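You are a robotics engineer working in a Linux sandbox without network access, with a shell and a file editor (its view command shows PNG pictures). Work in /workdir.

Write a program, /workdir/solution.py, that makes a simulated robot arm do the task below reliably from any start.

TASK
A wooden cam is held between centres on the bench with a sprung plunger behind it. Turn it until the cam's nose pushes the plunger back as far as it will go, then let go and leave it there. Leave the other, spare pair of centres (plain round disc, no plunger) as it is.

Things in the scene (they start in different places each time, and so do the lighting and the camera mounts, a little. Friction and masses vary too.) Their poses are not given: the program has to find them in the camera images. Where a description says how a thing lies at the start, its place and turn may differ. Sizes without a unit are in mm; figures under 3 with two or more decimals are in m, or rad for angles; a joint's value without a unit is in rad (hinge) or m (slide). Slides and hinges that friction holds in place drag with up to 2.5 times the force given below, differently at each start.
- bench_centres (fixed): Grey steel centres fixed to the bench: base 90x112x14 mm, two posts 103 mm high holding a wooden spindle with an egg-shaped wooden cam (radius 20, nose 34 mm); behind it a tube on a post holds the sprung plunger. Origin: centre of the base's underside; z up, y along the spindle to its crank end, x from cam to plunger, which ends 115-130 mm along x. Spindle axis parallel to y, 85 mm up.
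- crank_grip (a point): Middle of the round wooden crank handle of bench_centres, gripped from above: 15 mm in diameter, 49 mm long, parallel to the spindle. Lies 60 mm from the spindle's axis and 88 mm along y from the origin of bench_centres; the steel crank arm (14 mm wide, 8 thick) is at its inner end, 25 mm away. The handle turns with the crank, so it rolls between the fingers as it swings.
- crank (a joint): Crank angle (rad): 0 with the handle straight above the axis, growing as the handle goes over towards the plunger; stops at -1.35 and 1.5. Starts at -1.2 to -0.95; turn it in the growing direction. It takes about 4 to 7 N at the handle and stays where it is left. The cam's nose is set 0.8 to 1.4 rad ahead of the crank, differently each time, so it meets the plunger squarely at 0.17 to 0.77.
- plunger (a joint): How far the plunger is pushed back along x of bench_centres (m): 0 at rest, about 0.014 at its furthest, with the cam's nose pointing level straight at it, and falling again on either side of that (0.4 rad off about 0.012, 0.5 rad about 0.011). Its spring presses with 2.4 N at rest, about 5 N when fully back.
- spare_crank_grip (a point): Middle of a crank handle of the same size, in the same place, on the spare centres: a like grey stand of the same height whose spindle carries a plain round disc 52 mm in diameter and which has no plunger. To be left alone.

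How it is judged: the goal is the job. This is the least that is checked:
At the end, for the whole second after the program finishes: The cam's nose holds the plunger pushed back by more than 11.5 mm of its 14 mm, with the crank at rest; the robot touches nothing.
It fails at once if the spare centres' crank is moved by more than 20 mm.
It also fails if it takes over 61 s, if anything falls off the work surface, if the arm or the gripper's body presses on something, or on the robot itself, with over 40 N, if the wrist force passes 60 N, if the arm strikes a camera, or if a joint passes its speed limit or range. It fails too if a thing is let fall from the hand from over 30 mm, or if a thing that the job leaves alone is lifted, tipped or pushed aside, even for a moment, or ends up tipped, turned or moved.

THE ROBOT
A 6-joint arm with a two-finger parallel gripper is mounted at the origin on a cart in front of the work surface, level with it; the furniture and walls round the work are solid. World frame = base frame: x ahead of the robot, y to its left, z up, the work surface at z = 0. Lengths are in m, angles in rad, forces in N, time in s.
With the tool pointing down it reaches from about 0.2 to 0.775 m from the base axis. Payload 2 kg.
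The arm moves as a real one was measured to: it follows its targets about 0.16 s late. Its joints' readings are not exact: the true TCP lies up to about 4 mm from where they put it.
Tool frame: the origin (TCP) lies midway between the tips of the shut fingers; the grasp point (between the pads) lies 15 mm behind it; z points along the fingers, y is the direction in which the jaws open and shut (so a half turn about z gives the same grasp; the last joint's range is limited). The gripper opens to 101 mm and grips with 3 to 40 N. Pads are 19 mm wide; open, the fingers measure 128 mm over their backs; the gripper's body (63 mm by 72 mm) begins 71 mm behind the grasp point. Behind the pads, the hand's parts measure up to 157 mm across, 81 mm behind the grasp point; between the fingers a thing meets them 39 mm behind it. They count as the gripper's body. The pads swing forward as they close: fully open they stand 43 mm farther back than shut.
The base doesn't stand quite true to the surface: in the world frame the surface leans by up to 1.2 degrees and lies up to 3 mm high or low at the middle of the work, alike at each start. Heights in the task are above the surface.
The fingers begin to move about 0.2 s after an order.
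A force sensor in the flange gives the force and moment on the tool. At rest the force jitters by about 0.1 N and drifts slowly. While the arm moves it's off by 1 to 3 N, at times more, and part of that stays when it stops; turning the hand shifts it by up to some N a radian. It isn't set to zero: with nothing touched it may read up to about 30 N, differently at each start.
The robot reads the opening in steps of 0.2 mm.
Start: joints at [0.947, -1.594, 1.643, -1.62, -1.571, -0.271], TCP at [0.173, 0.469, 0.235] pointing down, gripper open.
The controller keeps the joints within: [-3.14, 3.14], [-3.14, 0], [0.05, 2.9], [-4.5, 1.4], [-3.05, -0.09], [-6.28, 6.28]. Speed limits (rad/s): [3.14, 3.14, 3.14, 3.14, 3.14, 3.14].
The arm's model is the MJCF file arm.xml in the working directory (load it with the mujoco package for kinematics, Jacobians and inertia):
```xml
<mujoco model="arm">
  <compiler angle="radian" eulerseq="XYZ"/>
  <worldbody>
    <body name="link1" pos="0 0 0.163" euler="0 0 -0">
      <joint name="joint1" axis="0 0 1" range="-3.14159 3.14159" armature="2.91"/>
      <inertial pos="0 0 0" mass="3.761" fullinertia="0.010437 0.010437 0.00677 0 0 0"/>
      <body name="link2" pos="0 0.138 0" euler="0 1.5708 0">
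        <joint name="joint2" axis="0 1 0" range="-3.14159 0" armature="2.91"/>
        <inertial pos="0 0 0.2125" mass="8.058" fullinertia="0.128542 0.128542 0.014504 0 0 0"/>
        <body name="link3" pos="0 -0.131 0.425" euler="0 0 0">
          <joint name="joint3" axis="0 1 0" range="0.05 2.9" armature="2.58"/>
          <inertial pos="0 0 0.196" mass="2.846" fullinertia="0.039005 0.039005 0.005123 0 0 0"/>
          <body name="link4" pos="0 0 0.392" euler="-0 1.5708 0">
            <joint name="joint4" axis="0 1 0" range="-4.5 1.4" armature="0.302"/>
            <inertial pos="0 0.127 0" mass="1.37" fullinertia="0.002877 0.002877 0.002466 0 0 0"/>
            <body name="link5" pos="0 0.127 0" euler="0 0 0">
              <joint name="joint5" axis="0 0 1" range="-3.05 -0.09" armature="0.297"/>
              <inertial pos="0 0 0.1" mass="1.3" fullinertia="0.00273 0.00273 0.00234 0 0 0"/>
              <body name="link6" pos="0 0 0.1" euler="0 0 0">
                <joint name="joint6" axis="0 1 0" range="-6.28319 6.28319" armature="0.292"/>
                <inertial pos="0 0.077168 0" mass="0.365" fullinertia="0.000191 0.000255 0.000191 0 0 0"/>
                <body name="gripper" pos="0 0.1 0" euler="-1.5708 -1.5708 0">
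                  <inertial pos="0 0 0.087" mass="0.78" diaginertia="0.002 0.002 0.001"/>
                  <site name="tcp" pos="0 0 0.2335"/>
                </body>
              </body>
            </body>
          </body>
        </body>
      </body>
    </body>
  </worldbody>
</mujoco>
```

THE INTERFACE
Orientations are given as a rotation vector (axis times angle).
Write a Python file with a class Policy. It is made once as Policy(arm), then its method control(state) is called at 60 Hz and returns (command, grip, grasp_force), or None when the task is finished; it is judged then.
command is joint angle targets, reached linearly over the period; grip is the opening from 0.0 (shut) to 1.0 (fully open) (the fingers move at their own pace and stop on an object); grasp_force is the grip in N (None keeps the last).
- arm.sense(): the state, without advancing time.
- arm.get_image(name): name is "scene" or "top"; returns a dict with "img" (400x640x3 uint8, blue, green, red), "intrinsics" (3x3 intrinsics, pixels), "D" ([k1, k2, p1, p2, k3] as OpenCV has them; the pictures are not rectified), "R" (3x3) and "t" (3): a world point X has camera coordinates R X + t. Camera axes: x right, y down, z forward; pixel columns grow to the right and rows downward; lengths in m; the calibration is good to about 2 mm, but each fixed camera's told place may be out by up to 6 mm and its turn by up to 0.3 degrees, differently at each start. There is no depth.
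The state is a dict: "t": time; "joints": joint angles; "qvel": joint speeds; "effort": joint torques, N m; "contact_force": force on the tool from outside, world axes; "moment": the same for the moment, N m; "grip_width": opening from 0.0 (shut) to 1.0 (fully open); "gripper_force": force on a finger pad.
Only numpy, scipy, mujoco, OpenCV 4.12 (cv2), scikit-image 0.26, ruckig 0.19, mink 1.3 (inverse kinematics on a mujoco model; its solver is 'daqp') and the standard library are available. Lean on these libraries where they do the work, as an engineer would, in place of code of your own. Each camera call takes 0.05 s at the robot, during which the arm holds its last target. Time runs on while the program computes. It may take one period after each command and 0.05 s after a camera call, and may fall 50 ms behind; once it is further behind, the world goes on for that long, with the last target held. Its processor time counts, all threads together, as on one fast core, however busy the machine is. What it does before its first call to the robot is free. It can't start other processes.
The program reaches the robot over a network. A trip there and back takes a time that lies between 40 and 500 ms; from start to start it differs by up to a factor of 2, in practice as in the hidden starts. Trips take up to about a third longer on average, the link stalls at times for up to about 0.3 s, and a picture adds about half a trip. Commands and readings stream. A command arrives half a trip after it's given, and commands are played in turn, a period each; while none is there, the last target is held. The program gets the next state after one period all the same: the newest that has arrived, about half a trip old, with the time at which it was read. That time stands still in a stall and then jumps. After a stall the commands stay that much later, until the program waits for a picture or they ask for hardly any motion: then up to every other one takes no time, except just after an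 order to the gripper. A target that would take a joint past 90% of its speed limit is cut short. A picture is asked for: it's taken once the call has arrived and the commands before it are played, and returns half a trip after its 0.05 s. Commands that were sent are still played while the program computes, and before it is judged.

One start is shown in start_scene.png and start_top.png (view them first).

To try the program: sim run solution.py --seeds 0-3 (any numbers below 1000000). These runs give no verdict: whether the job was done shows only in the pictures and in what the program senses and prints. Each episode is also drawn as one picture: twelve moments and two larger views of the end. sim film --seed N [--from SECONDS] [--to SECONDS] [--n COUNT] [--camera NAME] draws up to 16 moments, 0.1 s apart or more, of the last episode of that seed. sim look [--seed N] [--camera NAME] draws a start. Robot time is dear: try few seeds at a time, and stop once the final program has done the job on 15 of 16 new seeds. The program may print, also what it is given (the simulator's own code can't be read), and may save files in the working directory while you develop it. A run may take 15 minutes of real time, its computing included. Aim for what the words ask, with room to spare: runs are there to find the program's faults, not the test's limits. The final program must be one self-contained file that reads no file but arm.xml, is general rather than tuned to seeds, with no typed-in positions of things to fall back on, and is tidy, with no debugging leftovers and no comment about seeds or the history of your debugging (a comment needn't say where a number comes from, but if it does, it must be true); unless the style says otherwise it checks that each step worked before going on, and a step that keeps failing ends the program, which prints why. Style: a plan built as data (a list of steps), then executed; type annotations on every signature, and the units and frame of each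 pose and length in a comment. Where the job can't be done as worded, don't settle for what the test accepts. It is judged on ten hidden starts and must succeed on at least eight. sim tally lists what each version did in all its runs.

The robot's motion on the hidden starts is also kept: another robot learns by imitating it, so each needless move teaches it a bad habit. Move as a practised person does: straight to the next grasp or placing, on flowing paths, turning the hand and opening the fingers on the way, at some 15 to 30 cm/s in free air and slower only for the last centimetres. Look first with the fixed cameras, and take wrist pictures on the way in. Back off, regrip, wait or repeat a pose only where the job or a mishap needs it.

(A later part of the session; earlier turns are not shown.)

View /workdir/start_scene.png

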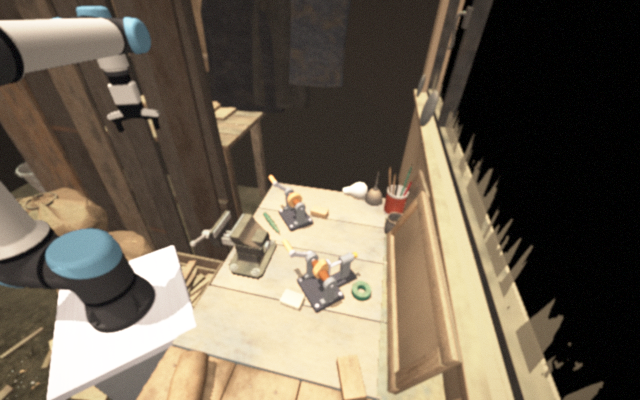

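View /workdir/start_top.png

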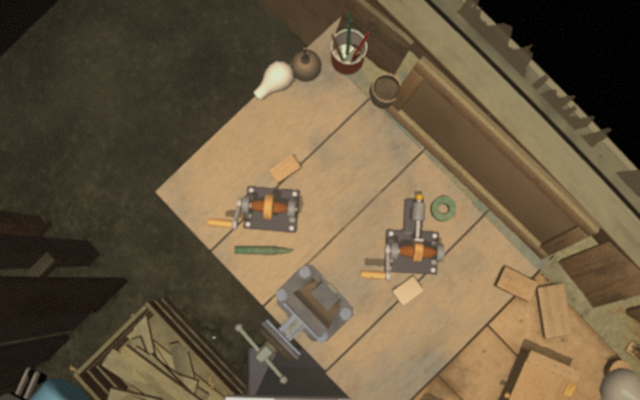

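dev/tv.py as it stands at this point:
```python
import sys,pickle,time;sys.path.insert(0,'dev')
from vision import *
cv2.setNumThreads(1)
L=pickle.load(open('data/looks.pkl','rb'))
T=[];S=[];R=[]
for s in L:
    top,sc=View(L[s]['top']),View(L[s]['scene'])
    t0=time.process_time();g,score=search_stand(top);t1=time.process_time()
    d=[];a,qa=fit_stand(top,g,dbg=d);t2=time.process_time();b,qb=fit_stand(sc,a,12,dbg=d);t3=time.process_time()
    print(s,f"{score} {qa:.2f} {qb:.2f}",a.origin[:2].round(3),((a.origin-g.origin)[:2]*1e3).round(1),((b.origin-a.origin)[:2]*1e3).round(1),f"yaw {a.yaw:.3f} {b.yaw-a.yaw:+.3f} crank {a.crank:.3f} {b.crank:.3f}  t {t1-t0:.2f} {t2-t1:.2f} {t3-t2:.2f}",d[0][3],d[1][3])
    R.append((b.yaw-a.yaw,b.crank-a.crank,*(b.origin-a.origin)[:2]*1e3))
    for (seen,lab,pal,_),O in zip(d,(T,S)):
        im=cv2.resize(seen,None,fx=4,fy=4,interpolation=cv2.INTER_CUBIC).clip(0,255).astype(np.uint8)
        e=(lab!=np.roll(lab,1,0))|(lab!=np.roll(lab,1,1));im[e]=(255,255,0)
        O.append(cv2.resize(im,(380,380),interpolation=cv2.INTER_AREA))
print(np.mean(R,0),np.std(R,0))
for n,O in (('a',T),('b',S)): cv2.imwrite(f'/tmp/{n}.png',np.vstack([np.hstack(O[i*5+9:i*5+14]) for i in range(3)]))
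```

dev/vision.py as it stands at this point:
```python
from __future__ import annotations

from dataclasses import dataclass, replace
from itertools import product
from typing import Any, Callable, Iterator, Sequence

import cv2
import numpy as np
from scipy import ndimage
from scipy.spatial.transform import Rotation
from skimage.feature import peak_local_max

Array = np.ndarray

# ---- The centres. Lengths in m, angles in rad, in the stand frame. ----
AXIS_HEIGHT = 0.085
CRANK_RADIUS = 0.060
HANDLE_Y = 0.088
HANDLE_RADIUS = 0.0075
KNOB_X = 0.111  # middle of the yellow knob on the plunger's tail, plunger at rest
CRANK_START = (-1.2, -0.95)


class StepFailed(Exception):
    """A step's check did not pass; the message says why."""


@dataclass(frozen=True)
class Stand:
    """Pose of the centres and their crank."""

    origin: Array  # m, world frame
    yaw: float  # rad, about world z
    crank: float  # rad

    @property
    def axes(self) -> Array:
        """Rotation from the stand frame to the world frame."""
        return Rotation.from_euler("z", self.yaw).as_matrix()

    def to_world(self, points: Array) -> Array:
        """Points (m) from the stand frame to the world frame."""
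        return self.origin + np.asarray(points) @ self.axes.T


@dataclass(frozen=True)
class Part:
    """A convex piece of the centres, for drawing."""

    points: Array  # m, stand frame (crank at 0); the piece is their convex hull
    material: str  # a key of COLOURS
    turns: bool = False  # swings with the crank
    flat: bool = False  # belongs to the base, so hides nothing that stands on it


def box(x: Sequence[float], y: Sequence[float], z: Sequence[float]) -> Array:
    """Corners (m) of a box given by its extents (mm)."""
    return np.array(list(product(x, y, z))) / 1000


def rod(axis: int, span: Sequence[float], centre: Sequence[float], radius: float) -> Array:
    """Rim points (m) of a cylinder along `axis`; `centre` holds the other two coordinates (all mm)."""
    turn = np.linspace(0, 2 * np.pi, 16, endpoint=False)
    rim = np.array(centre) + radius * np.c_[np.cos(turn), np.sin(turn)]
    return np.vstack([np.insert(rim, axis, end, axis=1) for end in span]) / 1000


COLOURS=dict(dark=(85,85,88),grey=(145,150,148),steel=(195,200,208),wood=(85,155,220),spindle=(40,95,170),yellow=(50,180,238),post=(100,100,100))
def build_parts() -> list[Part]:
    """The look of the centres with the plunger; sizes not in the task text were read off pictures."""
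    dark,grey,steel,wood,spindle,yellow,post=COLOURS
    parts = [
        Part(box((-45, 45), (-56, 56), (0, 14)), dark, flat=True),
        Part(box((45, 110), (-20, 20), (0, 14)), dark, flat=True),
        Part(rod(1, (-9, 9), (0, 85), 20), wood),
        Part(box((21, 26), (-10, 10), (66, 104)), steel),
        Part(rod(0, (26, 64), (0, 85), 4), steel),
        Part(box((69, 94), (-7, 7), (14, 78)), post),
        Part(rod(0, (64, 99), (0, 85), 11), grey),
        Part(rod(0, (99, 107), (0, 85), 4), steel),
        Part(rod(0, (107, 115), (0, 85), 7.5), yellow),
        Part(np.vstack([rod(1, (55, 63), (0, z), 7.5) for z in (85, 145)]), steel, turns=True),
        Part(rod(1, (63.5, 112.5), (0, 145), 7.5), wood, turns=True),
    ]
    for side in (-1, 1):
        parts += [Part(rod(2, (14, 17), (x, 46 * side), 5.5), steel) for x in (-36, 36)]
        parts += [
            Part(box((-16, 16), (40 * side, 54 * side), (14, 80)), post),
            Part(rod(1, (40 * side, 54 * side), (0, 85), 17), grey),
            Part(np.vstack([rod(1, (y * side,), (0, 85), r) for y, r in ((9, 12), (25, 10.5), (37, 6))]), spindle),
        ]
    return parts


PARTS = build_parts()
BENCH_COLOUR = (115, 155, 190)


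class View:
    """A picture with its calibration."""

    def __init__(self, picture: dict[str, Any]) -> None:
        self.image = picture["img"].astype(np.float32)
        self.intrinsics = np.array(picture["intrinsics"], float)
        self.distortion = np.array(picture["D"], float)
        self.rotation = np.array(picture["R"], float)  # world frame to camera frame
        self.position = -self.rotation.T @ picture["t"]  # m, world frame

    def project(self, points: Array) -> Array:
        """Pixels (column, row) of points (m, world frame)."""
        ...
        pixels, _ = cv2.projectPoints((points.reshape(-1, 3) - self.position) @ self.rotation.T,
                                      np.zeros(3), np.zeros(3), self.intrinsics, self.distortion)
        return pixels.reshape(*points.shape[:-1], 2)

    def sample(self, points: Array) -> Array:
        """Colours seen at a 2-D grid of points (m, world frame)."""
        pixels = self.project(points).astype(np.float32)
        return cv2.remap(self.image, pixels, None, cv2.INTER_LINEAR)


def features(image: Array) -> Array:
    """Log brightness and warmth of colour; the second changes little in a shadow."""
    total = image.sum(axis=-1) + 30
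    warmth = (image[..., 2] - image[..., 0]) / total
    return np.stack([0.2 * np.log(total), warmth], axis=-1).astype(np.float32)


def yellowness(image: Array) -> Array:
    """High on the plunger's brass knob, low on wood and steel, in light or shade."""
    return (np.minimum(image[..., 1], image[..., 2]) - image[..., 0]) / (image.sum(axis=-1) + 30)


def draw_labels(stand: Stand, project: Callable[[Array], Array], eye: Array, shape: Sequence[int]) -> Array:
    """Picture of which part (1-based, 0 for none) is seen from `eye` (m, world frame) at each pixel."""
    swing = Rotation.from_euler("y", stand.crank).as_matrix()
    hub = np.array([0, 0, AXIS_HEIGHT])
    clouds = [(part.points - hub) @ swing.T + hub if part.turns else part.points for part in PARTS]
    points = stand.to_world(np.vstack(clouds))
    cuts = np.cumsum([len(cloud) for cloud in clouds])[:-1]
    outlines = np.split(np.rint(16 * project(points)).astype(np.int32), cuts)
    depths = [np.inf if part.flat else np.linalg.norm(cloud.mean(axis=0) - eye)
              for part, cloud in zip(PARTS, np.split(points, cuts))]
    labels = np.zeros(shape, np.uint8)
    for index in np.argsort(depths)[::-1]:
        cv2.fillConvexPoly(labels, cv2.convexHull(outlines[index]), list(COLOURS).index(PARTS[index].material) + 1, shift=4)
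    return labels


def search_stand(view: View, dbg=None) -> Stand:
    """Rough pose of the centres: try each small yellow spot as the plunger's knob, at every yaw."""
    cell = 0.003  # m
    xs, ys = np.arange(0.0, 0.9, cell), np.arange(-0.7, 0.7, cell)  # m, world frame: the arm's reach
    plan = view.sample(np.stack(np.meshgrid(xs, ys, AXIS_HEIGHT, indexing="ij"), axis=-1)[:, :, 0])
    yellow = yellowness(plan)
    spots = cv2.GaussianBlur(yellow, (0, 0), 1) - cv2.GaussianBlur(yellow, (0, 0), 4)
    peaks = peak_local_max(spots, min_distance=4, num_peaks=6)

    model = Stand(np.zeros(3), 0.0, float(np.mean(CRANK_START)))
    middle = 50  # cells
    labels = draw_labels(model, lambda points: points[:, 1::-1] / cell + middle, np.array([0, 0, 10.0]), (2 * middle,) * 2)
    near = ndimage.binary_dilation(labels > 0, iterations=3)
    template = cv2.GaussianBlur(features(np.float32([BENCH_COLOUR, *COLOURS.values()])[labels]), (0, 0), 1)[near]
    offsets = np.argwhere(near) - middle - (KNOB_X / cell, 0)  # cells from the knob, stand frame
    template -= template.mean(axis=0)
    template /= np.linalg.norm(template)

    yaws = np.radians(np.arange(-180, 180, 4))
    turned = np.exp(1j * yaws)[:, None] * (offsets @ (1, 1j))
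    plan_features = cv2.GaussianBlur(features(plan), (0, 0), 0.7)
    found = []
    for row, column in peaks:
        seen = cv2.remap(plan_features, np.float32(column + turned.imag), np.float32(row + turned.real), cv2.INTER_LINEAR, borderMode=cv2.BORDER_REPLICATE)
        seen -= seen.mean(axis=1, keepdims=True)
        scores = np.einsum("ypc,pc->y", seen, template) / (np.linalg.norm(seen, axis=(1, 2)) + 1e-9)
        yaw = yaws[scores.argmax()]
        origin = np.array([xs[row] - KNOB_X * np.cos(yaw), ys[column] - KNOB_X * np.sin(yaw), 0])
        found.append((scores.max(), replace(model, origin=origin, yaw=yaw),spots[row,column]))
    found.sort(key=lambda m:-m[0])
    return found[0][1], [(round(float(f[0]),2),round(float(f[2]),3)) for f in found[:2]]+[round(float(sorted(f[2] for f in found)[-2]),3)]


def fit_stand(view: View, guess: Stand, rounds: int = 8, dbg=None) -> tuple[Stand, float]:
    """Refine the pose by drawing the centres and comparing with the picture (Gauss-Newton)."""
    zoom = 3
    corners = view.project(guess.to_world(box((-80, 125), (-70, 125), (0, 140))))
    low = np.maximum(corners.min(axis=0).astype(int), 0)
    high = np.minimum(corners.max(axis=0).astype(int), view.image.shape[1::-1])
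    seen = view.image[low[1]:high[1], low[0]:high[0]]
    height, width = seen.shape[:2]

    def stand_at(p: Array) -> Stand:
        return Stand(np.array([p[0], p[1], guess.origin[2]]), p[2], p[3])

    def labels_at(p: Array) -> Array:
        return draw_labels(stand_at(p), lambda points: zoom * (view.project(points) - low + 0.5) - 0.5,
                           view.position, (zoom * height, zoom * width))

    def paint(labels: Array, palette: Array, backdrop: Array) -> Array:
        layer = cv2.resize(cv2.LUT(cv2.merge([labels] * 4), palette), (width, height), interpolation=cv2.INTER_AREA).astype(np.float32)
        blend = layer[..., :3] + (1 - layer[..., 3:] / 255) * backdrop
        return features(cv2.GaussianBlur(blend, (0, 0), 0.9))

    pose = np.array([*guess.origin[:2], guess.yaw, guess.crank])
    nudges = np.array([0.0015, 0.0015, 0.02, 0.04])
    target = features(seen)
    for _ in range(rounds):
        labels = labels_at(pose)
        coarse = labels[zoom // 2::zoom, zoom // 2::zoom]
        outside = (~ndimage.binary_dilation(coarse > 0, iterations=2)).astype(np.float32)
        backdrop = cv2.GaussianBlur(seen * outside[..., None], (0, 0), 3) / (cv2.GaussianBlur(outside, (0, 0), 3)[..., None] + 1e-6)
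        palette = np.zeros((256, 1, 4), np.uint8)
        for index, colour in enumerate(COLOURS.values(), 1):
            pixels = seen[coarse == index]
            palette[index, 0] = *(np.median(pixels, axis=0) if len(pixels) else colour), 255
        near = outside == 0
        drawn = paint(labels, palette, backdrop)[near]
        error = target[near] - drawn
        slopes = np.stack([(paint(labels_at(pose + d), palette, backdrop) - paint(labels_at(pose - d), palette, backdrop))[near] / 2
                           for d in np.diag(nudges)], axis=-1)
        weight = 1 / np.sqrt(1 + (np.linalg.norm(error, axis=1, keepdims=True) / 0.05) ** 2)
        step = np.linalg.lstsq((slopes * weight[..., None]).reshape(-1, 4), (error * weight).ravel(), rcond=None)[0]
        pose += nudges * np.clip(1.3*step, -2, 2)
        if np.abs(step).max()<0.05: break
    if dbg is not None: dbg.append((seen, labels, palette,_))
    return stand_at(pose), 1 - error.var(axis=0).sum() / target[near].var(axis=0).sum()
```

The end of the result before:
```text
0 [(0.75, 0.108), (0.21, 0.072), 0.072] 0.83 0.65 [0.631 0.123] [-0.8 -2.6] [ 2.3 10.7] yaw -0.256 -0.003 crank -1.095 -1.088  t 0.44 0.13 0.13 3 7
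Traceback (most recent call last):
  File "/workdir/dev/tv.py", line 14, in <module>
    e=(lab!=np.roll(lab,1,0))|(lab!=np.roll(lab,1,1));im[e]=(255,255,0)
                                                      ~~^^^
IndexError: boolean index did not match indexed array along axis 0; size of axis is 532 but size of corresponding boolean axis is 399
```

```bash
cd /workdir; sed -i 's/fx=4,fy=4/fx=3,fy=3/' dev/tv.py; OMP_NUM_THREADS=1 OPENBLAS_NUM_THREADS=1 python dev/tv.py
```

```text
0 [(0.75, 0.108), (0.21, 0.072), 0.072] 0.83 0.65 [0.631 0.123] [-0.8 -2.6] [ 2.3 10.7] yaw -0.256 -0.003 crank -1.095 -1.088  t 0.58 0.25 0.27 3 7
1 [(0.74, 0.103), (0.21, 0.074), 0.079] 0.84 0.78 [ 0.495 -0.224] [ 0.9 -2.4] [ 7.3 -5.6] yaw 0.224 +0.002 crank -1.003 -1.042  t 0.24 0.38 0.57 5 9
2 [(0.8, 0.114), (0.26, 0.058), 0.085] 0.82 0.65 [ 0.654 -0.039] [-1.  -1.4] [0.1 3.7] yaw -0.745 +0.014 crank -0.965 -0.930  t 0.22 0.31 0.33 4 9
3 [(0.78, 0.108), (0.23, 0.081), 0.081] 0.83 0.71 [ 0.484 -0.203] [ 0.6 -3.1] [-2.2  3.2] yaw -0.339 -0.011 crank -1.047 -1.078  t 0.56 0.46 0.19 7 4
4 [(0.78, 0.121), (0.24, 0.059), 0.076] 0.85 0.66 [0.555 0.11 ] [0.2 1.8] [ 3.9 13.7] yaw 0.040 +0.006 crank -1.072 -1.021  t 0.22 0.27 0.36 4 11
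5 [(0.74, 0.137), (0.22, 0.062), 0.086] 0.82 0.73 [ 0.46  -0.195] [ 0.2 -3.8] [-2.5  4. ] yaw -0.321 -0.009 crank -0.957 -1.016  t 0.22 0.30 0.24 4 5
6 [(0.82, 0.099), (0.24, 0.07), 0.073] 0.86 0.75 [0.587 0.081] [-0.9 -0.4] [ 3.7 10.1] yaw -0.072 +0.002 crank -1.050 -0.996  t 0.20 0.17 0.34 3 11
7 [(0.76, 0.124), (0.18, 0.084), 0.084] 0.84 0.72 [ 0.501 -0.211] [ 2.1 -0.5] [-1.7  2.2] yaw -0.141 -0.012 crank -1.057 -1.076  t 1.95 0.27 0.39 4 8
8 [(0.8, 0.114), (0.24, 0.067), 0.078] 0.83 0.69 [0.575 0.11 ] [1.3 0.4] [-0.4 12.3] yaw 0.136 +0.006 crank -1.136 -1.100  t 0.17 0.19 0.33 3 11
9 [(0.84, 0.115), (0.22, 0.089), 0.092] 0.86 0.78 [ 0.503 -0.131] [-1.4 -1.5] [-2.5  3.6] yaw 0.014 -0.015 crank -0.934 -0.992  t 0.19 0.21 0.36 5 9
10 [(0.83, 0.105), (0.24, 0.062), 0.066] 0.90 0.80 [0.613 0.076] [ 1.3 -3.6] [0.8 8.3] yaw -0.182 -0.003 crank -1.096 -1.090  t 1.94 0.26 0.23 5 7
11 [(0.77, 0.111), (0.26, 0.087), 0.088] 0.85 0.77 [0.563 0.088] [2.8 3.2] [-1.3 10.7] yaw -0.239 +0.015 crank -1.022 -0.960  t 0.17 0.17 0.23 3 7
12 [(0.76, 0.119), (0.22, 0.07), 0.083] 0.82 0.74 [ 0.509 -0.225] [0.6 0.1] [-1.1  2.5] yaw -0.270 -0.014 crank -0.954 -0.979  t 0.22 0.24 0.18 4 3
13 [(0.79, 0.112), (0.21, 0.065), 0.071] 0.87 0.80 [ 0.479 -0.233] [ 0.4 -1.6] [-1.6  3.9] yaw -0.266 -0.008 crank -0.948 -0.959  t 0.29 0.31 0.12 5 2
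14 [(0.74, 0.123), (0.2, 0.054), 0.075] 0.81 0.77 [ 0.487 -0.235] [ 1.9 -1.1] [-3.1  2.6] yaw 0.217 -0.010 crank -1.187 -1.206  t 4.48 0.30 0.81 3 11
15 [(0.78, 0.106), (0.22, 0.063), 0.063] 0.85 0.69 [0.597 0.103] [0.5 2.8] [ 2.  10.4] yaw -0.233 -0.017 crank -0.977 -0.986  t 0.87 0.48 0.52 6 11
16 [(0.82, 0.123), (0.26, 0.082), 0.082] 0.85 0.72 [0.59  0.069] [ 1.8 -0.1] [1.4 9. ] yaw 0.082 +0.000 crank -0.957 -0.973  t 0.35 0.37 0.43 5 8
17 [(0.81, 0.1), (0.19, 0.059), 0.061] 0.87 0.73 [0.605 0.073] [-0.9  0. ] [1.7 9.4] yaw -0.071 -0.002 crank -0.982 -0.976  t 1.31 0.41 0.48 6 11
18 [(0.77, 0.107), (0.25, 0.082), 0.082] 0.82 0.67 [0.535 0.112] [1.4 1.2] [ 0.6 12. ] yaw 0.201 +0.011 crank -1.172 -1.144  t 0.39 0.19 0.45 2 11
19 [(0.79, 0.114), (0.2, 0.075), 0.078] 0.82 0.80 [ 0.462 -0.198] [-0.7 -0.2] [-1.8  4.1] yaw -0.488 -0.005 crank -1.045 -1.062  t 0.50 0.45 0.40 7 7
20 [(0.69, 0.077), (0.19, 0.069), 0.069] 0.79 0.80 [ 0.457 -0.277] [-0.1 -3.2] [-0.5  2.9] yaw -0.116 +0.001 crank -1.096 -1.017  t 0.31 0.29 0.85 3 11
21 [(0.82, 0.098), (0.26, 0.067), 0.078] 0.85 0.70 [0.602 0.093] [-0.8 -0.6] [ 3.9 11.9] yaw -0.211 -0.009 crank -1.075 -1.049  t 0.76 0.29 0.49 3 11
22 [(0.8, 0.136), (0.19, 0.075), 0.075] 0.87 0.69 [ 0.522 -0.183] [0.1 3.2] [-1.8  2.6] yaw 0.039 -0.005 crank -1.122 -1.112  t 0.30 0.32 0.70 4 11
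23 [(0.8, 0.107), (0.23, 0.081), 0.081] 0.88 0.71 [0.596 0.095] [ 0.1 -2.2] [ 3.2 10.9] yaw -0.200 +0.001 crank -1.184 -1.182  t 0.58 0.34 0.15 7 4
24 [(0.77, 0.12), (0.16, 0.071), 0.087] 0.83 0.76 [ 0.52  -0.164] [2.  2.8] [-2.2  3.2] yaw -0.218 -0.016 crank -1.014 -1.045  t 0.20 0.38 0.21 7 5
25 [(0.81, 0.105), (0.22, 0.063), 0.064] 0.86 0.77 [0.526 0.087] [0.9 2.5] [-0.6  9.3] yaw 0.046 -0.001 crank -1.027 -0.987  t 0.21 0.23 0.39 4 10
26 [(0.79, 0.106), (0.2, 0.077), 0.077] 0.84 0.70 [0.637 0.066] [0.5 1.8] [ 0.2 10.7] yaw -0.085 +0.002 crank -1.180 -1.130  t 0.48 0.27 0.28 7 11
27 [(0.81, 0.115), (0.21, 0.079), 0.079] 0.87 0.69 [0.54  0.112] [-0.7  1.7] [ 4.  13.7] yaw 0.420 +0.009 crank -0.947 -0.912  t 0.18 0.22 0.24 4 9
28 [(0.75, 0.112), (0.24, 0.083), 0.083] 0.84 0.68 [0.607 0.106] [1.3 2.8] [ 4.7 15.9] yaw -0.238 -0.001 crank -0.983 -0.956  t 0.17 0.22 0.24 5 11
29 [(0.84, 0.106), (0.25, 0.057), 0.08] 0.89 0.73 [0.558 0.089] [-0.7 -0.8] [ 3.4 12.5] yaw -0.125 -0.007 crank -0.951 -0.915  t 0.17 0.20 0.25 5 11
30 [(0.81, 0.105), (0.22, 0.068), 0.076] 0.86 0.73 [0.57  0.086] [-0.6  4.3] [ 0.3 11.6] yaw 0.035 +0.005 crank -1.144 -1.115  t 0.16 0.09 0.15 2 6
31 [(0.71, 0.115), (0.2, 0.071), 0.079] 0.75 0.71 [ 0.486 -0.23 ] [0.1 3.1] [-2.2  2.3] yaw -0.090 -0.008 crank -1.029 -1.115  t 0.17 0.15 0.29 4 9
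32 [(0.75, 0.121), (0.17, 0.086), 0.09] 0.82 0.73 [ 0.525 -0.206] [0.1 2.8] [-1.6  2.8] yaw -0.094 -0.010 crank -0.949 -0.984  t 0.18 0.12 0.18 3 5
33 [(0.77, 0.125), (0.2, 0.057), 0.091] 0.85 0.79 [ 0.519 -0.234] [ 1.8 -2.5] [-1.4  2.4] yaw -0.130 -0.004 crank -1.108 -1.112  t 0.16 0.13 0.35 3 11
34 [(0.82, 0.094), (0.26, 0.061), 0.061] 0.87 0.67 [0.555 0.105] [-0.6  0. ] [ 1.7 10.7] yaw 0.071 +0.000 crank -1.005 -0.999  t 0.16 0.10 0.27 2 11
35 [(0.76, 0.101), (0.23, 0.061), 0.065] 0.86 0.69 [ 0.427 -0.286] [1.9 1.2] [-1.8  3. ] yaw -0.230 -0.008 crank -1.170 -1.157  t 0.15 0.18 0.29 4 8
36 [(0.82, 0.098), (0.25, 0.07), 0.07] 0.87 0.73 [0.566 0.084] [-0.9 -1.1] [0.4 8.7] yaw -0.058 -0.011 crank -1.100 -1.086  t 0.16 0.15 0.12 4 5
37 [(0.78, 0.106), (0.2, 0.084), 0.089] 0.87 0.72 [ 0.503 -0.23 ] [ 1.4 -2.5] [-2.5  2.5] yaw 0.097 -0.015 crank -1.183 -1.247  t 0.15 0.16 0.11 5 3
38 [(0.78, 0.097), (0.19, 0.069), 0.071] 0.85 0.62 [0.584 0.077] [-0.8  1.5] [ 3.  12.9] yaw 0.059 -0.007 crank -1.044 -0.998  t 0.15 0.18 0.21 5 10
39 [(0.78, 0.12), (0.25, 0.079), 0.08] 0.86 0.76 [ 0.411 -0.245] [-0.6 -2.1] [-2.2  3.2] yaw -0.470 +0.001 crank -1.017 -0.967  t 0.14 0.19 0.23 4 8
40 [(0.8, 0.104), (0.21, 0.061), 0.071] 0.87 0.71 [ 0.484 -0.243] [-0.2 -2.8] [-2.8  2.7] yaw -0.489 -0.011 crank -1.097 -1.110  t 0.17 0.31 0.12 7 4
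41 [(0.8, 0.091), (0.24, 0.051), 0.056] 0.86 0.72 [0.613 0.1  ] [-0.4 -0.5] [0.9 8. ] yaw 0.157 +0.004 crank -1.083 -1.079  t 0.15 0.18 0.21 5 11
42 [(0.77, 0.103), (0.19, 0.066), 0.066] 0.84 0.69 [0.609 0.107] [ 2.  -0.6] [ 0.5 11.9] yaw 0.347 +0.003 crank -1.121 -1.122  t 0.16 0.14 0.15 3 7
43 [(0.7, 0.111), (0.35, 0.062), 0.081] 0.87 0.66 [0.531 0.165] [-2.2  3.5] [-0.2 14.1] yaw 0.644 -0.008 crank -1.210 -1.192  t 0.26 0.31 0.21 7 11
44 [(0.8, 0.11), (0.19, 0.056), 0.081] 0.86 0.75 [0.619 0.04 ] [ 0.8 -0.1] [1.2 8.4] yaw -0.068 +0.004 crank -1.137 -1.057  t 0.15 0.10 0.21 3 11
45 [(0.76, 0.1), (0.23, 0.075), 0.075] 0.85 0.68 [0.535 0.126] [ 2.6 -1.3] [-7.4 13.9] yaw 0.495 +0.029 crank -1.065 -1.054  t 0.15 0.30 0.20 7 11
46 [(0.8, 0.122), (0.24, 0.085), 0.085] 0.85 0.71 [0.629 0.056] [0.5 2.4] [0.8 9.2] yaw -0.159 -0.007 crank -1.066 -1.073  t 0.15 0.22 0.20 7 11
47 [(0.81, 0.116), (0.23, 0.062), 0.083] 0.87 0.67 [0.6 0.1] [ 0.8 -0.5] [ 2.1 12.2] yaw -0.203 +0.005 crank -0.942 -0.925  t 0.14 0.14 0.19 4 11
48 [(0.79, 0.101), (0.27, 0.071), 0.071] 0.85 0.69 [0.578 0.093] [ 1.7 -3.4] [ 2.9 12. ] yaw 0.092 +0.003 crank -1.006 -0.992  t 0.13 0.10 0.22 3 11
49 [(0.83, 0.105), (0.22, 0.074), 0.074] 0.87 0.73 [0.578 0.093] [1.5 2.8] [ 1.1 11.6] yaw 0.052 +0.009 crank -1.053 -1.060  t 0.14 0.11 0.21 3 11
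50 [(0.72, 0.095), (0.22, 0.077), 0.077] 0.82 0.62 [0.574 0.137] [-0.1 -2.1] [ 0.6 12.7] yaw 0.286 -0.003 crank -1.123 -1.099  t 0.14 0.15 0.21 4 11
51 [(0.77, 0.14), (0.19, 0.069), 0.075] 0.85 0.72 [ 0.522 -0.211] [ 0.4 -3.4] [-1.9  2.1] yaw 0.020 -0.002 crank -1.004 -1.015  t 0.14 0.10 0.15 3 4
52 [(0.84, 0.105), (0.28, 0.064), 0.079] 0.89 0.82 [ 0.453 -0.205] [2.1 0.7] [-2.1  2.2] yaw -0.373 -0.014 crank -1.166 -1.104  t 0.27 0.21 0.10 5 3
53 [(0.79, 0.117), (0.22, 0.077), 0.079] 0.85 0.76 [ 0.473 -0.182] [1.3 0.7] [-1.2  3.2] yaw -0.065 -0.006 crank -0.968 -1.002  t 0.14 0.19 0.27 6 11
54 [(0.81, 0.097), (0.21, 0.057), 0.059] 0.87 0.76 [ 0.526 -0.171] [ 0.6 -3. ] [-1.5  3.4] yaw 0.083 -0.006 crank -1.022 -1.055  t 0.15 0.10 0.20 3 8
55 [(0.73, 0.121), (0.2, 0.079), 0.079] 0.77 0.73 [ 0.513 -0.216] [-0.6  0.1] [-3.1  2.3] yaw -0.138 -0.018 crank -0.988 -1.060  t 0.14 0.09 0.16 2 6
56 [(0.82, 0.117), (0.24, 0.083), 0.084] 0.88 0.76 [0.599 0.067] [ 1.4 -2.2] [0.4 9. ] yaw 0.106 +0.005 crank -0.998 -0.967  t 0.13 0.07 0.20 2 11
57 [(0.69, 0.122), (0.19, 0.086), 0.086] 0.84 0.70 [0.598 0.154] [-0.4  2.6] [-0.6 11.3] yaw 0.101 +0.000 crank -0.994 -1.016  t 0.13 0.16 0.18 5 10
58 [(0.84, 0.092), (0.26, 0.055), 0.065] 0.89 0.80 [0.663 0.063] [2.  2.5] [3.1 7.9] yaw -0.374 -0.010 crank -1.190 -1.139  t 0.28 0.20 0.13 5 7
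59 [(0.79, 0.112), (0.34, 0.056), 0.073] 0.87 0.74 [ 0.495 -0.243] [-0.6 -0.9] [-2.   2.4] yaw -0.065 -0.016 crank -1.104 -1.169  t 0.17 0.24 0.12 6 2
[-2.88687449e-03  4.44021187e-03  7.35291698e-02  7.42003107e+00] [0.00888916 0.03764329 2.49209165 4.60663749]
```

```bash
cd /workdir; cat > solution.py <<'E'
"""Turn the cam between the bench centres until its nose holds the plunger fully back.

The centres are found by fitting a drawn model to both fixed cameras. The hand grips the crank
handle from above and swings it along its arc. Where the nose points is not known beforehand, so
the hand pauses once on the way: the plunger's travel there tells how much is left to turn.

Lengths are in m and angles in rad unless a comment says otherwise. Frames:
  world frame: the robot's base; x ahead, y left, z up.
  stand frame: middle of the underside of the centres' base; x from cam to plunger,
               y along the spindle to the crank, z up.
"""
from __future__ import annotations

from collections import deque
from dataclasses import dataclass, replace
from itertools import product
from typing import Any, Callable, Iterator, Sequence

import cv2
import mink
import mujoco
import numpy as np
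import ruckig
from scipy import ndimage
from scipy.interpolate import BSpline
from scipy.spatial.transform import Rotation, Slerp
from skimage.feature import peak_local_max

Array = np.ndarray
Command = tuple[Array, float, float]  # joint targets (rad), opening (0 to 1), grip force (N)
Motion = Iterator[Command]

# The centres (m and rad, stand frame).
AXIS_HEIGHT = 0.085
CRANK_RADIUS = 0.060
HANDLE_Y = 0.088
HANDLE_RADIUS = 0.0075
KNOB_X = 0.111  # middle of the yellow knob on the plunger's tail, at rest
CRANK_START = (-1.2, -0.95)  # range of the crank's angle at the start
CRANK_SQUARE = (0.17, 0.77)  # range of the crank's angle with the nose square on the plunger
FULL_LIFT = 0.014  # the plunger's greatest travel
NOSE_OFFSET = 0.024  # from the spindle's axis to the centre of the nose's curve

# The robot.
PERIOD = 1 / 60  # s
MAX_OPENING = 0.101  # m
UP = np.array([0.0, 0.0, 1.0])  # world frame

# How the job is done.
OPENING = 0.046  # m between the pads, to go round the handle and to leave it
GRIP_FORCE = 12.0  # N
GRIP_DEPTH = 0.019  # m from the fingertips up to the handle's axis when it is gripped
TRAVEL_HEIGHT = 0.215  # m, world frame: fingertips clear of both cranks and the vice
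TRAVEL_SPEED = 0.28  # m/s
NEAR_SPEED = 0.07  # m/s over the last NEAR_LENGTH
NEAR_LENGTH = 0.025  # m
TURN_SPEED = 0.06  # m/s at the handle
GAUGE_ANGLE = -0.25  # rad of crank: the plunger is on the cam's flank wherever the nose is set

COLOURS = {  # typical blue, green, red of each material
    "base": (85, 85, 88), "post": (100, 100, 100), "bearing": (145, 150, 148),
    "steel": (195, 200, 208), "wood": (85, 155, 220), "spindle": (40, 95, 170), "knob": (50, 180, 238),
}
BENCH_COLOUR = (115, 155, 190)


class StepFailed(Exception):
    """A step's check did not pass; the message says why."""


# ---------------------------------------------------------------- the centres

@dataclass(frozen=True)
class Stand:
    """Pose of the centres and of their crank."""

    origin: Array  # m, world frame
    yaw: float  # rad about world z
    crank: float  # rad

    @property
    def axes(self) -> Array:
        """Rotation from the stand frame to the world frame."""
        return Rotation.from_euler("z", self.yaw).as_matrix()

    def to_world(self, points: Array) -> Array:
        """Points (m) from the stand frame to the world frame."""
        return self.origin + points @ self.axes.T

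    def handle(self, crank: float) -> Array:
        """Middle of the handle (m, world frame) at a crank angle (rad)."""
        return self.to_world(np.array(
            [CRANK_RADIUS * np.sin(crank), HANDLE_Y, AXIS_HEIGHT + CRANK_RADIUS * np.cos(crank)]))


@dataclass(frozen=True)
class Part:
    """A convex piece of the centres, for drawing."""

    points: Array  # m, stand frame, crank at 0; the piece is their convex hull
    material: str  # a key of COLOURS
    turns: bool = False  # whether it swings with the crank


def box(x: Sequence[float], y: Sequence[float], z: Sequence[float]) -> Array:
    """Corners (m) of a box with these extents (mm), stand frame."""
    return np.array(list(product(x, y, z))) / 1000


def rod(axis: int, ends: Sequence[float], centre: Sequence[float], radius: float) -> Array:
    """Rims (m) of a cylinder along an axis of the stand frame, `centre` on the other two (all mm)."""
    turn = np.linspace(0, 2 * np.pi, 16, endpoint=False)
    rim = np.array(centre) + radius * np.c_[np.cos(turn), np.sin(turn)]
    return np.vstack([np.insert(rim, axis, end, axis=1) for end in ends]) / 1000


def build_parts() -> list[Part]:
    """The centres with the plunger (mm, stand frame); sizes the task omits were read off pictures."""
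    parts = [
        Part(box((-45, 45), (-56, 56), (0, 14)), "base"),
        Part(box((45, 110), (-20, 20), (0, 14)), "base"),
        Part(rod(1, (-9, 9), (0, 85), 20), "wood"),  # cam
        Part(box((21, 26), (-10, 10), (66, 104)), "steel"),  # plunger's face
        Part(rod(0, (26, 64), (0, 85), 4), "steel"),  # plunger's rod
        Part(box((69, 94), (-7, 7), (14, 78)), "post"),
        Part(rod(0, (64, 99), (0, 85), 11), "bearing"),  # tube
        Part(rod(0, (99, 107), (0, 85), 4), "steel"),  # plunger's tail
        Part(rod(0, (107, 115), (0, 85), 7.5), "knob"),
        Part(np.vstack([rod(1, (55, 63), (0, z), 7.5) for z in (85, 145)]), "steel", turns=True),  # crank arm
        Part(rod(1, (63.5, 112.5), (0, 145), 7.5), "wood", turns=True),  # handle
    ]
    for side in (-1, 1):
        taper = [rod(1, (y * side,), (0, 85), radius) for y, radius in ((9, 12), (25, 10.5), (37, 6))]
        parts += [
            Part(np.vstack(taper), "spindle"),
            Part(box((-16, 16), (40 * side, 54 * side), (14, 80)), "post"),
            Part(rod(1, (40 * side, 54 * side), (0, 85), 17), "bearing"),
            *(Part(rod(2, (14, 17), (x, 46 * side), 5.5), "steel") for x in (-36, 36)),  # screws
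        ]
    return parts


PARTS = build_parts()


def angle_off_square(lift: float) -> float:
    """How far (rad) the nose points away from the plunger when that is pushed back by `lift` (m)."""
    return float(np.arccos(1 - (FULL_LIFT - np.clip(lift, 0, FULL_LIFT)) / NOSE_OFFSET))


# ---------------------------------------------------------------- seeing

class View:
    """A picture with its calibration."""

    def __init__(self, picture: dict[str, Any]) -> None:
        self.image = picture["img"].astype(np.float32)
        self.intrinsics = np.array(picture["intrinsics"], float)
        self.distortion = np.array(picture["D"], float)
        self.rotation = np.array(picture["R"], float)  # world frame to camera frame
        self.position = -self.rotation.T @ picture["t"]  # m, world frame

    def project(self, points: Array) -> Array:
        """Pixels (column, row) of points (m, world frame)."""
        local = (points - self.position) @ self.rotation.T
        return cv2.projectPoints(local, np.zeros(3), np.zeros(3), self.intrinsics, self.distortion)[0][:, 0]

    def rectify(self, corner: Array, down: Array, across: Array, shape: tuple[int, int]) -> Array:
        """Picture of a plane: pixel (i, j) shows corner + i * down + j * across (m, world frame)."""
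        to_camera = self.rotation @ np.c_[across, down, corner - self.position]
        maps = cv2.initUndistortRectifyMap(
            self.intrinsics, self.distortion, np.linalg.inv(to_camera), np.eye(3), shape[::-1], cv2.CV_32FC1)
        return cv2.remap(self.image, *maps, cv2.INTER_LINEAR)


def blur(image: Array, sigma: float) -> Array:
    """Gaussian blur; `sigma` in pixels."""
    return cv2.GaussianBlur(image, (0, 0), sigma)


def features(image: Array) -> Array:
    """Log brightness, and warmth of colour, which changes little in a shadow."""
    total = image.sum(axis=-1) + 30
    return np.stack([0.2 * np.log(total), (image[..., 2] - image[..., 0]) / total], axis=-1)


def yellowness(image: Array) -> Array:
    """High on the plunger's knob and lower on wood and steel, in light or shade."""
    return (image[..., 1:].min(axis=-1) - image[..., 0]) / (image.sum(axis=-1) + 30)


def draw_materials(stand: Stand, project: Callable[[Array], Array], eye: Array, shape: tuple[int, int]) -> Array:
    """Which material (from 1; 0 for none) each pixel shows, seen from `eye` (m, world frame)."""
    swing = Rotation.from_euler("y", stand.crank).as_matrix()
    hub = AXIS_HEIGHT * UP
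    clouds = [(part.points - hub) @ swing.T + hub if part.turns else part.points for part in PARTS]
    points = stand.to_world(np.vstack(clouds))
    cuts = np.cumsum([len(cloud) for cloud in clouds])[:-1]
    outlines = np.split(np.rint(16 * project(points)).astype(np.int32), cuts)
    depths = [np.inf if part.material == "base" else np.linalg.norm(cloud.mean(axis=0) - eye)
              for part, cloud in zip(PARTS, np.split(points, cuts))]
    labels = np.zeros(shape, np.uint8)
    for index in np.argsort(depths)[::-1]:
        label = list(COLOURS).index(PARTS[index].material) + 1
        cv2.fillConvexPoly(labels, cv2.convexHull(outlines[index]), label, shift=4)
    return labels


def search_stand(view: View) -> Stand:
    """Rough pose of the centres from above: each yellow spot is tried as the knob, at every yaw.

    The spare centres have no plunger, hence no knob, and so do not match.
    """
    cell = 0.003  # m per pixel of the plan view
    corner = np.array([0.0, -0.81, AXIS_HEIGHT])  # m, world frame; the plan view spans the arm's reach
    plan = view.rectify(corner, np.array([cell, 0, 0]), np.array([0, cell, 0]), (300, 540))
    yellow = yellowness(plan)
    spots = peak_local_max(blur(yellow, 1) - blur(yellow, 4), min_distance=4, num_peaks=10)

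    model = Stand(np.zeros(3), 0.0, float(np.mean(CRANK_START)))
    middle = 50  # pixels
    labels = draw_materials(model, lambda points: points[:, 1::-1] / cell + middle, 10 * UP, (2 * middle, 2 * middle))
    near = ndimage.binary_dilation(labels > 0, iterations=3)
    template = blur(features(np.float32([BENCH_COLOUR, *COLOURS.values()])[labels]), 1)[near]
    template -= template.mean(axis=0)
    template /= np.linalg.norm(template)

    yaws = np.radians(np.arange(-180, 180, 4))
    from_knob = (np.argwhere(near) - middle) @ (1, 1j) - KNOB_X / cell  # pixels, as x + iy in the stand frame
    turned = np.exp(1j * yaws)[:, None] * from_knob
    plan_features = blur(features(plan), 0.7)
    best, best_score = None, 0.5
    for row, column in spots:
        seen = cv2.remap(plan_features, np.float32(column + turned.imag), np.float32(row + turned.real),
                         cv2.INTER_LINEAR, borderMode=cv2.BORDER_REPLICATE)
        seen = (seen - seen.mean(axis=1, keepdims=True)).reshape(len(yaws), -1)
        scores = seen @ template.ravel() / (np.linalg.norm(seen, axis=1) + 1e-9)
        if scores.max() > best_score:
            best_score, yaw = scores.max(), float(yaws[scores.argmax()])
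            origin = corner[:2] + cell * np.array([row, column]) - KNOB_X * np.array([np.cos(yaw), np.sin(yaw)])
            best = replace(model, origin=np.append(origin, 0.0), yaw=yaw)
    if best is None:
        raise StepFailed("nothing in the picture looks like centres with a plunger")
    return best


def fit_stand(view: View, guess: Stand) -> Stand:
    """The pose on the work surface whose drawing best matches the picture (robust Gauss-Newton)."""
    zoom = 3  # drawn pixels per picture pixel
    corners = view.project(guess.to_world(box((-80, 125), (-70, 125), (0, 140))))
    low = np.maximum(corners.min(axis=0).astype(int), 0)
    high = corners.max(axis=0).astype(int)
    seen = view.image[low[1]:high[1], low[0]:high[0]]
    height, width = seen.shape[:2]

    def stand_at(pose: Array) -> Stand:
        return Stand(np.array([pose[0], pose[1], 0.0]), float(pose[2]), float(pose[3]))

    def labels_at(pose: Array) -> Array:
        return draw_materials(stand_at(pose), lambda points: zoom * (view.project(points) - low + 0.5) - 0.5,
                              view.position, (zoom * height, zoom * width))

    def paint(pose: Array, palette: Array, backdrop: Array) -> Array:
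        layer = cv2.LUT(cv2.merge([labels_at(pose)] * 4), palette)
        layer = cv2.resize(layer, (width, height), interpolation=cv2.INTER_AREA).astype(np.float32)
        return features(blur(layer[..., :3] + (1 - layer[..., 3:] / 255) * backdrop, 0.9))

    pose = np.array([*guess.origin[:2], guess.yaw, guess.crank])  # x, y (m, world frame), yaw, crank (rad)
    nudges = np.array([0.0015, 0.0015, 0.02, 0.04])  # for the slopes; units as in pose
    target = features(seen)
    for _ in range(12):
        labels = labels_at(pose)[zoom // 2::zoom, zoom // 2::zoom]
        near = ndimage.binary_dilation(labels > 0, iterations=2)
        outside = np.float32(~near)
        backdrop = blur(seen * outside[..., None], 3) / (blur(outside, 3)[..., None] + 1e-6)
        palette = np.zeros((256, 1, 4), np.uint8)  # each material's colour in this light, and opacity
        for label, colour in enumerate(COLOURS.values(), 1):
            pixels = seen[labels == label]
            palette[label, 0] = *(np.median(pixels, axis=0) if len(pixels) else colour), 255
        error = (target - paint(pose, palette, backdrop))[near]
        slopes = np.stack([(paint(pose + nudge, palette, backdrop) - paint(pose - nudge, palette, backdrop))[near] / 2
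                           for nudge in np.diag(nudges)], axis=-1)
        weight = 1 / np.hypot(1, np.linalg.norm(error, axis=1, keepdims=True) / 0.05)
        step = np.linalg.lstsq((slopes * weight[..., None]).reshape(-1, 4), (error * weight).ravel(), rcond=None)[0]
        pose += nudges * np.clip(1.3 * step, -2, 2)
        pose[3] = np.clip(pose[3], *CRANK_START)
        if np.abs(step[:3]).max() < 0.05:
            break
    if error.var(axis=0).sum() > 0.55 * target[near].var(axis=0).sum():
        raise StepFailed("the model of the centres does not fit the picture")
    return stand_at(pose)


def merge_fits(views: Sequence[View], fits: Sequence[Stand]) -> Stand:
    """One pose from each camera's own: the point nearest their sight lines and the work surface."""
    hub = AXIS_HEIGHT * UP
    surface_error = 0.003  # m
    rows, values = [UP[None] / surface_error], [np.zeros(1)]
    for view, fit in zip(views, fits):
        sight = fit.origin + hub - view.position
        distance = np.linalg.norm(sight)
        sight_error = np.hypot(0.0025, 0.002 * distance)  # m, from the camera's place and turn
        across = (np.eye(3) - np.outer(sight, sight) / distance ** 2) / sight_error
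        rows.append(across)
        values.append(across @ fit.origin)
    origin = np.linalg.lstsq(np.vstack(rows), np.concatenate(values), rcond=None)[0]
    return Stand(origin, float(np.mean([fit.yaw for fit in fits])), float(np.mean([fit.crank for fit in fits])))


def find_knob(view: View, stand: Stand) -> float | None:
    """Where the knob is along the stand's x (m), or None if it is not clearly seen."""
    cell, rows, columns = 0.0005, 76, 57  # m per pixel, and pixels, of a strip along the plunger's tail
    first = KNOB_X - 0.012  # m, stand frame
    start = stand.to_world(np.array([first, 0, AXIS_HEIGHT]))
    along = stand.axes[:, 0]
    across = np.cross(along, start - view.position)
    across /= np.linalg.norm(across)
    strip = view.rectify(start - columns // 2 * cell * across, cell * along, cell * across, (rows, columns))
    yellow = blur(yellowness(strip), 2)
    ground = np.percentile(yellow, 60)
    contrast = yellow.max() - ground
    weight = np.maximum(yellow - ground - 0.4 * contrast, 0)
    row, column = ndimage.center_of_mass(weight)
    area = np.count_nonzero(weight) * cell ** 2  # m^2
    if contrast < 0.04 or not 60e-6 < area < 250e-6 or abs(column - columns // 2) * cell > 0.003:
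        return None
    return first + row * cell


# ---------------------------------------------------------------- moving

def progress(legs: Sequence[tuple[float, float, float]], acceleration: float) -> Iterator[float]:
    """Smooth distance (m) along a path, each period; a leg is its end (m), top speed and end speed (m/s)."""
    planner, request, output = ruckig.Ruckig(1, PERIOD), ruckig.InputParameter(1), ruckig.OutputParameter(1)
    request.current_position = [0.0]
    request.max_acceleration, request.max_jerk = [acceleration], [8 * acceleration]
    for end, top_speed, end_speed in legs:
        request.target_position, request.max_velocity, request.target_velocity = [end], [top_speed], [end_speed]
        result = ruckig.Result.Working
        while result == ruckig.Result.Working:
            result = planner.update(request, output)
            output.pass_to_input(request)
            yield output.new_position[0]


class Hand:
    """Turns tool poses into commands, and keeps the robot's latest readings."""

    def __init__(self) -> None:
        model = mujoco.MjModel.from_xml_path("arm.xml")
        self.target = mink.Configuration(model)
        self.measured = mink.Configuration(model)
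        self.task = mink.FrameTask("tcp", "site", position_cost=1.0, orientation_cost=0.3)
        self.limits = [mink.ConfigurationLimit(model)]
        self.opening = MAX_OPENING  # m, as ordered
        self.states: deque[dict[str, Any]] = deque(maxlen=8)

    def observe(self, state: dict[str, Any]) -> None:
        """Take in a reading; the first one also sets the joint targets."""
        if not self.states:
            self.target.update(np.array(state["joints"]))
        if not self.states or state["t"] > self.states[-1]["t"]:
            self.states.append(state)

    @property
    def pose(self) -> mink.SE3:
        """The TCP's ordered pose (m, world frame)."""
        return self.target.get_transform_frame_to_world("tcp", "site")

    @property
    def width(self) -> float:
        """The measured opening (m)."""
        return self.states[-1]["grip_width"] * MAX_OPENING

    @property
    def force(self) -> Array:
        """The mean of the latest force readings (N, world frame), not zeroed."""
        return np.mean([state["contact_force"] for state in self.states], axis=0)

    def lag(self) -> float:
        """Distance (m) from the TCP's measured place to its ordered one."""
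        self.measured.update(np.array(self.states[-1]["joints"]))
        place = self.measured.get_transform_frame_to_world("tcp", "site").translation()
        return float(np.linalg.norm(place - self.pose.translation()))

    def hold(self) -> Command:
        """The command that keeps the present targets."""
        return self.target.q, self.opening / MAX_OPENING, GRIP_FORCE

    def go(self, position: Array, rotation: Array) -> Command:
        """The command that puts the TCP at a nearby position (m) and rotation, world frame."""
        self.task.set_target(mink.SE3.from_rotation_and_translation(mink.SO3.from_matrix(rotation), position))
        for _ in range(2):
            velocity = mink.solve_ik(self.target, [self.task], PERIOD, "daqp", damping=1e-6, limits=self.limits)
            self.target.integrate_inplace(velocity, PERIOD)
        if np.linalg.norm(self.pose.translation() - position) > 0.002:
            raise StepFailed("the pose is out of reach")
        return self.hold()

    def pause(self, seconds: float) -> Motion:
        """Keep still."""
        for _ in range(round(seconds / PERIOD)):
            yield self.hold()

    def wait_until(self, done: Callable[[], bool], complaint: str) -> Motion:
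        """Keep still until the readings meet a condition, for 3 s at most."""
        for command in self.pause(3.0):
            if done():
                return
            yield command
        raise StepFailed(complaint)

    def shift(self, offset: Array, speed: float) -> Motion:
        """Move straight by an offset (m, world frame) at up to `speed` (m/s)."""
        start, rotation = self.pose.translation(), self.pose.rotation().as_matrix()
        length = float(np.linalg.norm(offset))
        for distance in progress([(length, speed, 0.0)], 0.7):
            yield self.go(start + offset * distance / length, rotation)

    def swoop(self, goal: Array, rotation: Array) -> Motion:
        """Fly level to above `goal` (m, world frame), turning the hand, and curve down on to it."""
        start = self.pose.translation()
        above = np.append(goal[:2], TRAVEL_HEIGHT)
        corner = above + (start - above) * min(0.5, 0.12 / np.linalg.norm(start - above))
        guides = np.array([start, corner, above, goal + 0.04 * UP, goal])
        points = BSpline([0, 0, 0, 1, 2, 3, 3, 3], guides, 2)(np.linspace(0, 3, 600))
        lengths = np.append(0, np.cumsum(np.linalg.norm(np.diff(points, axis=0), axis=1)))
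        turn = Slerp([0, 1], Rotation.from_matrix([self.pose.rotation().as_matrix(), rotation]))
        legs = [(lengths[-1] - NEAR_LENGTH, TRAVEL_SPEED, NEAR_SPEED), (lengths[-1], NEAR_SPEED, 0.0)]
        for distance in progress(legs, 0.5):
            share = np.clip(distance / (lengths[-1] - 0.06), 0, 1)
            position = np.array([np.interp(distance, lengths, axis) for axis in points.T])
            yield self.go(position, turn(share ** 2 * (3 - 2 * share)).as_matrix())


# ---------------------------------------------------------------- the job

class Job:
    """The steps of the job and what they learn; each step checks its own outcome."""

    def __init__(self, arm: Any) -> None:
        self.arm = arm
        self.hand = Hand()
        self.stand: Stand  # as first seen; its origin is later corrected by touch
        self.gauges: dict[str, tuple[Stand, float]] = {}  # per camera: its fit, and the knob at rest (m, stand frame)
        self.rotation: Array  # of the tool on the handle, world frame
        self.crank = 0.0  # rad, where the hand has put it
        self.square = 0.0  # rad, the crank's angle with the nose square on the plunger
        self.free_force = np.zeros(3)  # N, world frame: the reading with nothing touched

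    def tcp_at(self, crank: float) -> Array:
        """The TCP (m, world frame) holding the handle at a crank angle (rad).

        On the steep way up, the hand rises by as much as the handle rolls down the pushing pad.
        """
        rolled = HANDLE_RADIUS * (min(crank, GAUGE_ANGLE) - self.stand.crank)
        return self.stand.handle(crank) + (rolled - GRIP_DEPTH) * UP

    def load(self) -> Array:
        """The force on the tool from what it touches (N, world frame)."""
        return self.hand.force - self.free_force

    def plunger_lift(self) -> float:
        """The plunger's travel (m), from the first camera that sees its knob."""
        for name, (fit, at_rest) in self.gauges.items():
            knob = find_knob(View(self.arm.get_image(name)), fit)
            if knob is not None:
                return knob - at_rest
        raise StepFailed("no camera sees the plunger's knob")

    def turn_to(self, crank: float) -> Motion:
        """Swing the gripped handle to a crank angle (rad) and let the arm catch up."""
        start, sweep = self.crank, crank - self.crank
        for distance in progress([(abs(sweep) * CRANK_RADIUS, TURN_SPEED, 0.0)], 0.2):
            if np.linalg.norm(self.load()) > 45:
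                raise StepFailed("the crank resists too hard")
            self.crank = start + np.sign(sweep) * distance / CRANK_RADIUS
            yield self.hand.go(self.tcp_at(self.crank), self.rotation)
        yield from self.hand.pause(0.2)

    def find(self) -> Motion:
        """Locate the centres and note where each camera sees the plunger's knob at rest."""
        views = {name: View(self.arm.get_image(name)) for name in ("top", "scene")}
        fits = {"top": fit_stand(views["top"], search_stand(views["top"]))}
        fits["scene"] = fit_stand(views["scene"], fits["top"])
        knobs = {name: find_knob(views[name], fits[name]) for name in views}
        self.gauges = {name: (fits[name], knob) for name, knob in knobs.items() if knob is not None}
        if not self.gauges:
            raise StepFailed("no camera sees the plunger's knob")
        self.stand = merge_fits(list(views.values()), list(fits.values()))
        self.crank = self.stand.crank
        yield self.hand.hold()

    def reach(self) -> Motion:
        """Bring the open fingers down either side of the handle, by the smaller turn of the wrist."""
        jaws = self.stand.axes[:, 0]
        jaws = jaws * np.copysign(1, jaws @ self.hand.pose.rotation().as_matrix()[:, 1])
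        self.rotation = np.c_[np.cross(jaws, -UP), jaws, -UP]
        self.hand.opening = OPENING
        yield from self.hand.swoop(self.tcp_at(self.crank), self.rotation)

    def grip(self) -> Motion:
        self.hand.opening = 0.0
        yield from self.hand.wait_until(lambda: self.hand.lag() < 0.001, "the hand did not arrive")
        self.free_force = self.hand.force
        yield from self.hand.pause(1.5)

    def turn_to_flank(self) -> Motion:
        yield from self.turn_to(GAUGE_ANGLE)

    def let_go(self) -> Motion:
        """Open the fingers."""
        self.hand.opening = OPENING
        yield from self.hand.wait_until(lambda: self.hand.width > 0.03, "the fingers did not open")

    def withdraw(self) -> Motion:
        """Lift the hand clear of the handle."""
        yield from self.hand.shift((TRAVEL_HEIGHT - self.hand.pose.translation()[2]) * UP, TRAVEL_SPEED)
E
cat > dev/exp1.py <<'E'
import sys,pickle,time,os
os.chdir('/workdir'); exec(open('/workdir/solution.py').read())
class Policy:
    def __init__(self, arm):
        self.j=Job(arm); self.g=self.run(); self.log=[]; self.pics=[]; self.ph=''
    def run(self):
        j=self.j
        og=j.arm.get_image
        yield from j.find()
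        print('t',j.arm.sense()['t'],j.stand,j.gauges)
        self.ph='reach';yield from j.reach()
        self.ph='grip';yield from j.grip()
        print('width',j.hand.width,'load',j.load()@j.stand.axes)
        e=(j.hand.width-.015)/2*np.sign(j.load()@j.stand.axes[:,0])
        if abs(e)>.0005:
            self.ph='centre';o=e*j.stand.axes[:,0];j.stand=replace(j.stand,origin=j.stand.origin+o)
            yield from j.hand.shift(o,.03);yield from j.hand.pause(1.)
            print('width',j.hand.width,'load',j.load()@j.stand.axes)
        for a in [-.55,-.4,-.25,-.1,.05,.2,.35,.5,.65,.8,.95,1.1]:
            self.ph='turn';yield from j.turn_to(a)
            p={n:j.arm.get_image(n) for n in j.gauges}; self.pics.append((a,p))
            k=[find_knob(View(p[n]),j.gauges[n][0]) for n in p]
            print(a,[None if x is None else round(float(x-j.gauges[n][1])*1e3,2) for x,n in zip(k,p)],round(j.hand.width*1e3,1),(j.load()@j.stand.axes).round(1))
        self.ph='open';yield from j.let_go(); yield from j.withdraw()
    def control(self,s):
        self.j.hand.observe(s)
        try: c=next(self.g,None)
        except StepFailed as e: print('FAILED',e); c=None
        self.log.append((self.ph,s,c,self.j.crank))
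        if c is None:
            j=self.j
            pickle.dump(dict(log=self.log,pics=self.pics,stand=vars(j.stand),gauges={n:(vars(f),k) for n,(f,k) in j.gauges.items()},f0=j.free_force),open(f'/workdir/data/e_{j.stand.origin[0]:.3f}_{time.time():.0f}.pkl','wb'))
        return c
E
sim run dev/exp1.py --seeds 0-1
```

```text
seed 0: ran (25.24 s, 0.34 s of it while the program computed)
  peaks (forces smoothed over 0.04 s; joint_speed as a share of its limit): {'wrist_N': 29.74, 'joint_speed': 0.19}
  printed:
    t 0.7167 Stand(origin=array([0.62985036, 0.12564498, 0.00203093]), yaw=-0.25756596258099534, crank=-1.0913578397780657) {'top': (Stand(origin=array([0.63051652, 0.12305002, 0.        ]), yaw=-0.25630803315158346, crank=-1.0946729856729505), np.float64(0.1106936354288174)), 'scene': (Stand(origin=array([0.63277678, 0.13369009, 0.        ]), yaw=-0.25882389201040723, crank=-1.0880426938831806), np.float64(0.11430328652234405))}
    width 0.016965595238095238 load [-17.35333231  -3.6311908   13.36789547]
    width 0.015330357142857142 load [-17.18274244  -3.30216195  14.36148453]
    -0.55 [6.9, None] 14.5 [-24.7  -4.2  13.2]
    -0.4 [9.38, 9.61] 14.5 [-21.8  -4.2  14.7]
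    -0.25 [11.28, 10.95] 14.5 [-17.9  -3.1  14.8]
    -0.1 [12.63, 12.11] 14.5 [-15.8  -2.1  17. ]
    0.05 [13.27, 13.5] 14.5 [-12.6  -0.2  14.1]
    0.2 [13.28, None] 14.3 [-11.2   0.8  12. ]
    0.35 [12.95, 12.84] 14.3 [-9.6  0.9 10.9]
    0.5 [11.92, None] 14.3 [-8.4  1.7 10.2]
    0.65 [10.57, None] 14.3 [-8.8  1.9  8.2]
    0.8 [8.56, 8.61] 14.3 [-8.1  1.5  8.3]
    0.95 [5.99, 5.71] 14.3 [-7.7  1.7  8.5]
    1.1 [2.85, None] 14.3 [-8.   2.1  8.4]
seed 1: ran (23.15 s, 0.33 s of it while the program computed)
  peaks (forces smoothed over 0.04 s; joint_speed as a share of its limit): {'wrist_N': 24.72, 'joint_speed': 0.38}
  printed:
    t 0.5333 Stand(origin=array([ 4.99975178e-01, -2.27950704e-01, -2.95186083e-04]), yaw=0.22555761482755993, crank=-1.0224376084655522) {'top': (Stand(origin=array([ 0.49532703, -0.22450465,  0.        ]), yaw=0.2245786291379795, crank=-1.0024695217609405), np.float64(0.10955426440411424)), 'scene': (Stand(origin=array([ 0.50269528, -0.23013528,  0.        ]), yaw=0.2265366005171404, crank=-1.0424056951701641), np.float64(0.11197129263151726))}
    width 0.014308333333333334 load [-5.17393148  1.9274426   5.37104344]
    -0.55 [1.93, 2.28] 14.3 [-9.5 -1.9 -7.1]
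    -0.4 [4.81, 4.46] 14.3 [-11.4  -1.2  -5.2]
    -0.25 [7.4, 7.6] 14.3 [-12.6  -0.4  -2.3]
    -0.1 [9.64, 9.92] 14.3 [-16.2   4.3  12.8]
    0.05 [11.55, 11.34] 14.3 [-14.6   3.3  14. ]
    0.2 [12.84, 12.56] 14.3 [-12.6   2.6  13.4]
    0.35 [13.54, 13.2] 14.3 [-11.3   1.4  11.7]
    0.5 [13.58, 13.51] 14.3 [-10.6   0.5  10.1]
    0.65 [13.14, 12.83] 14.3 [-9.7  0.4  9.8]
    0.8 [12.28, 12.19] 14.3 [-9.6  0.3  9.1]
    0.95 [10.7, 10.83] 14.3 [-8.9  0.4  9.1]
    1.1 [8.83, 8.98] 14.3 [-8.9  0.3  9.4]
seed 0 drawn, picture: /workdir/pics/film_4_0.png
seed 1 drawn, picture: /workdir/pics/film_4_1.png
2 run
```

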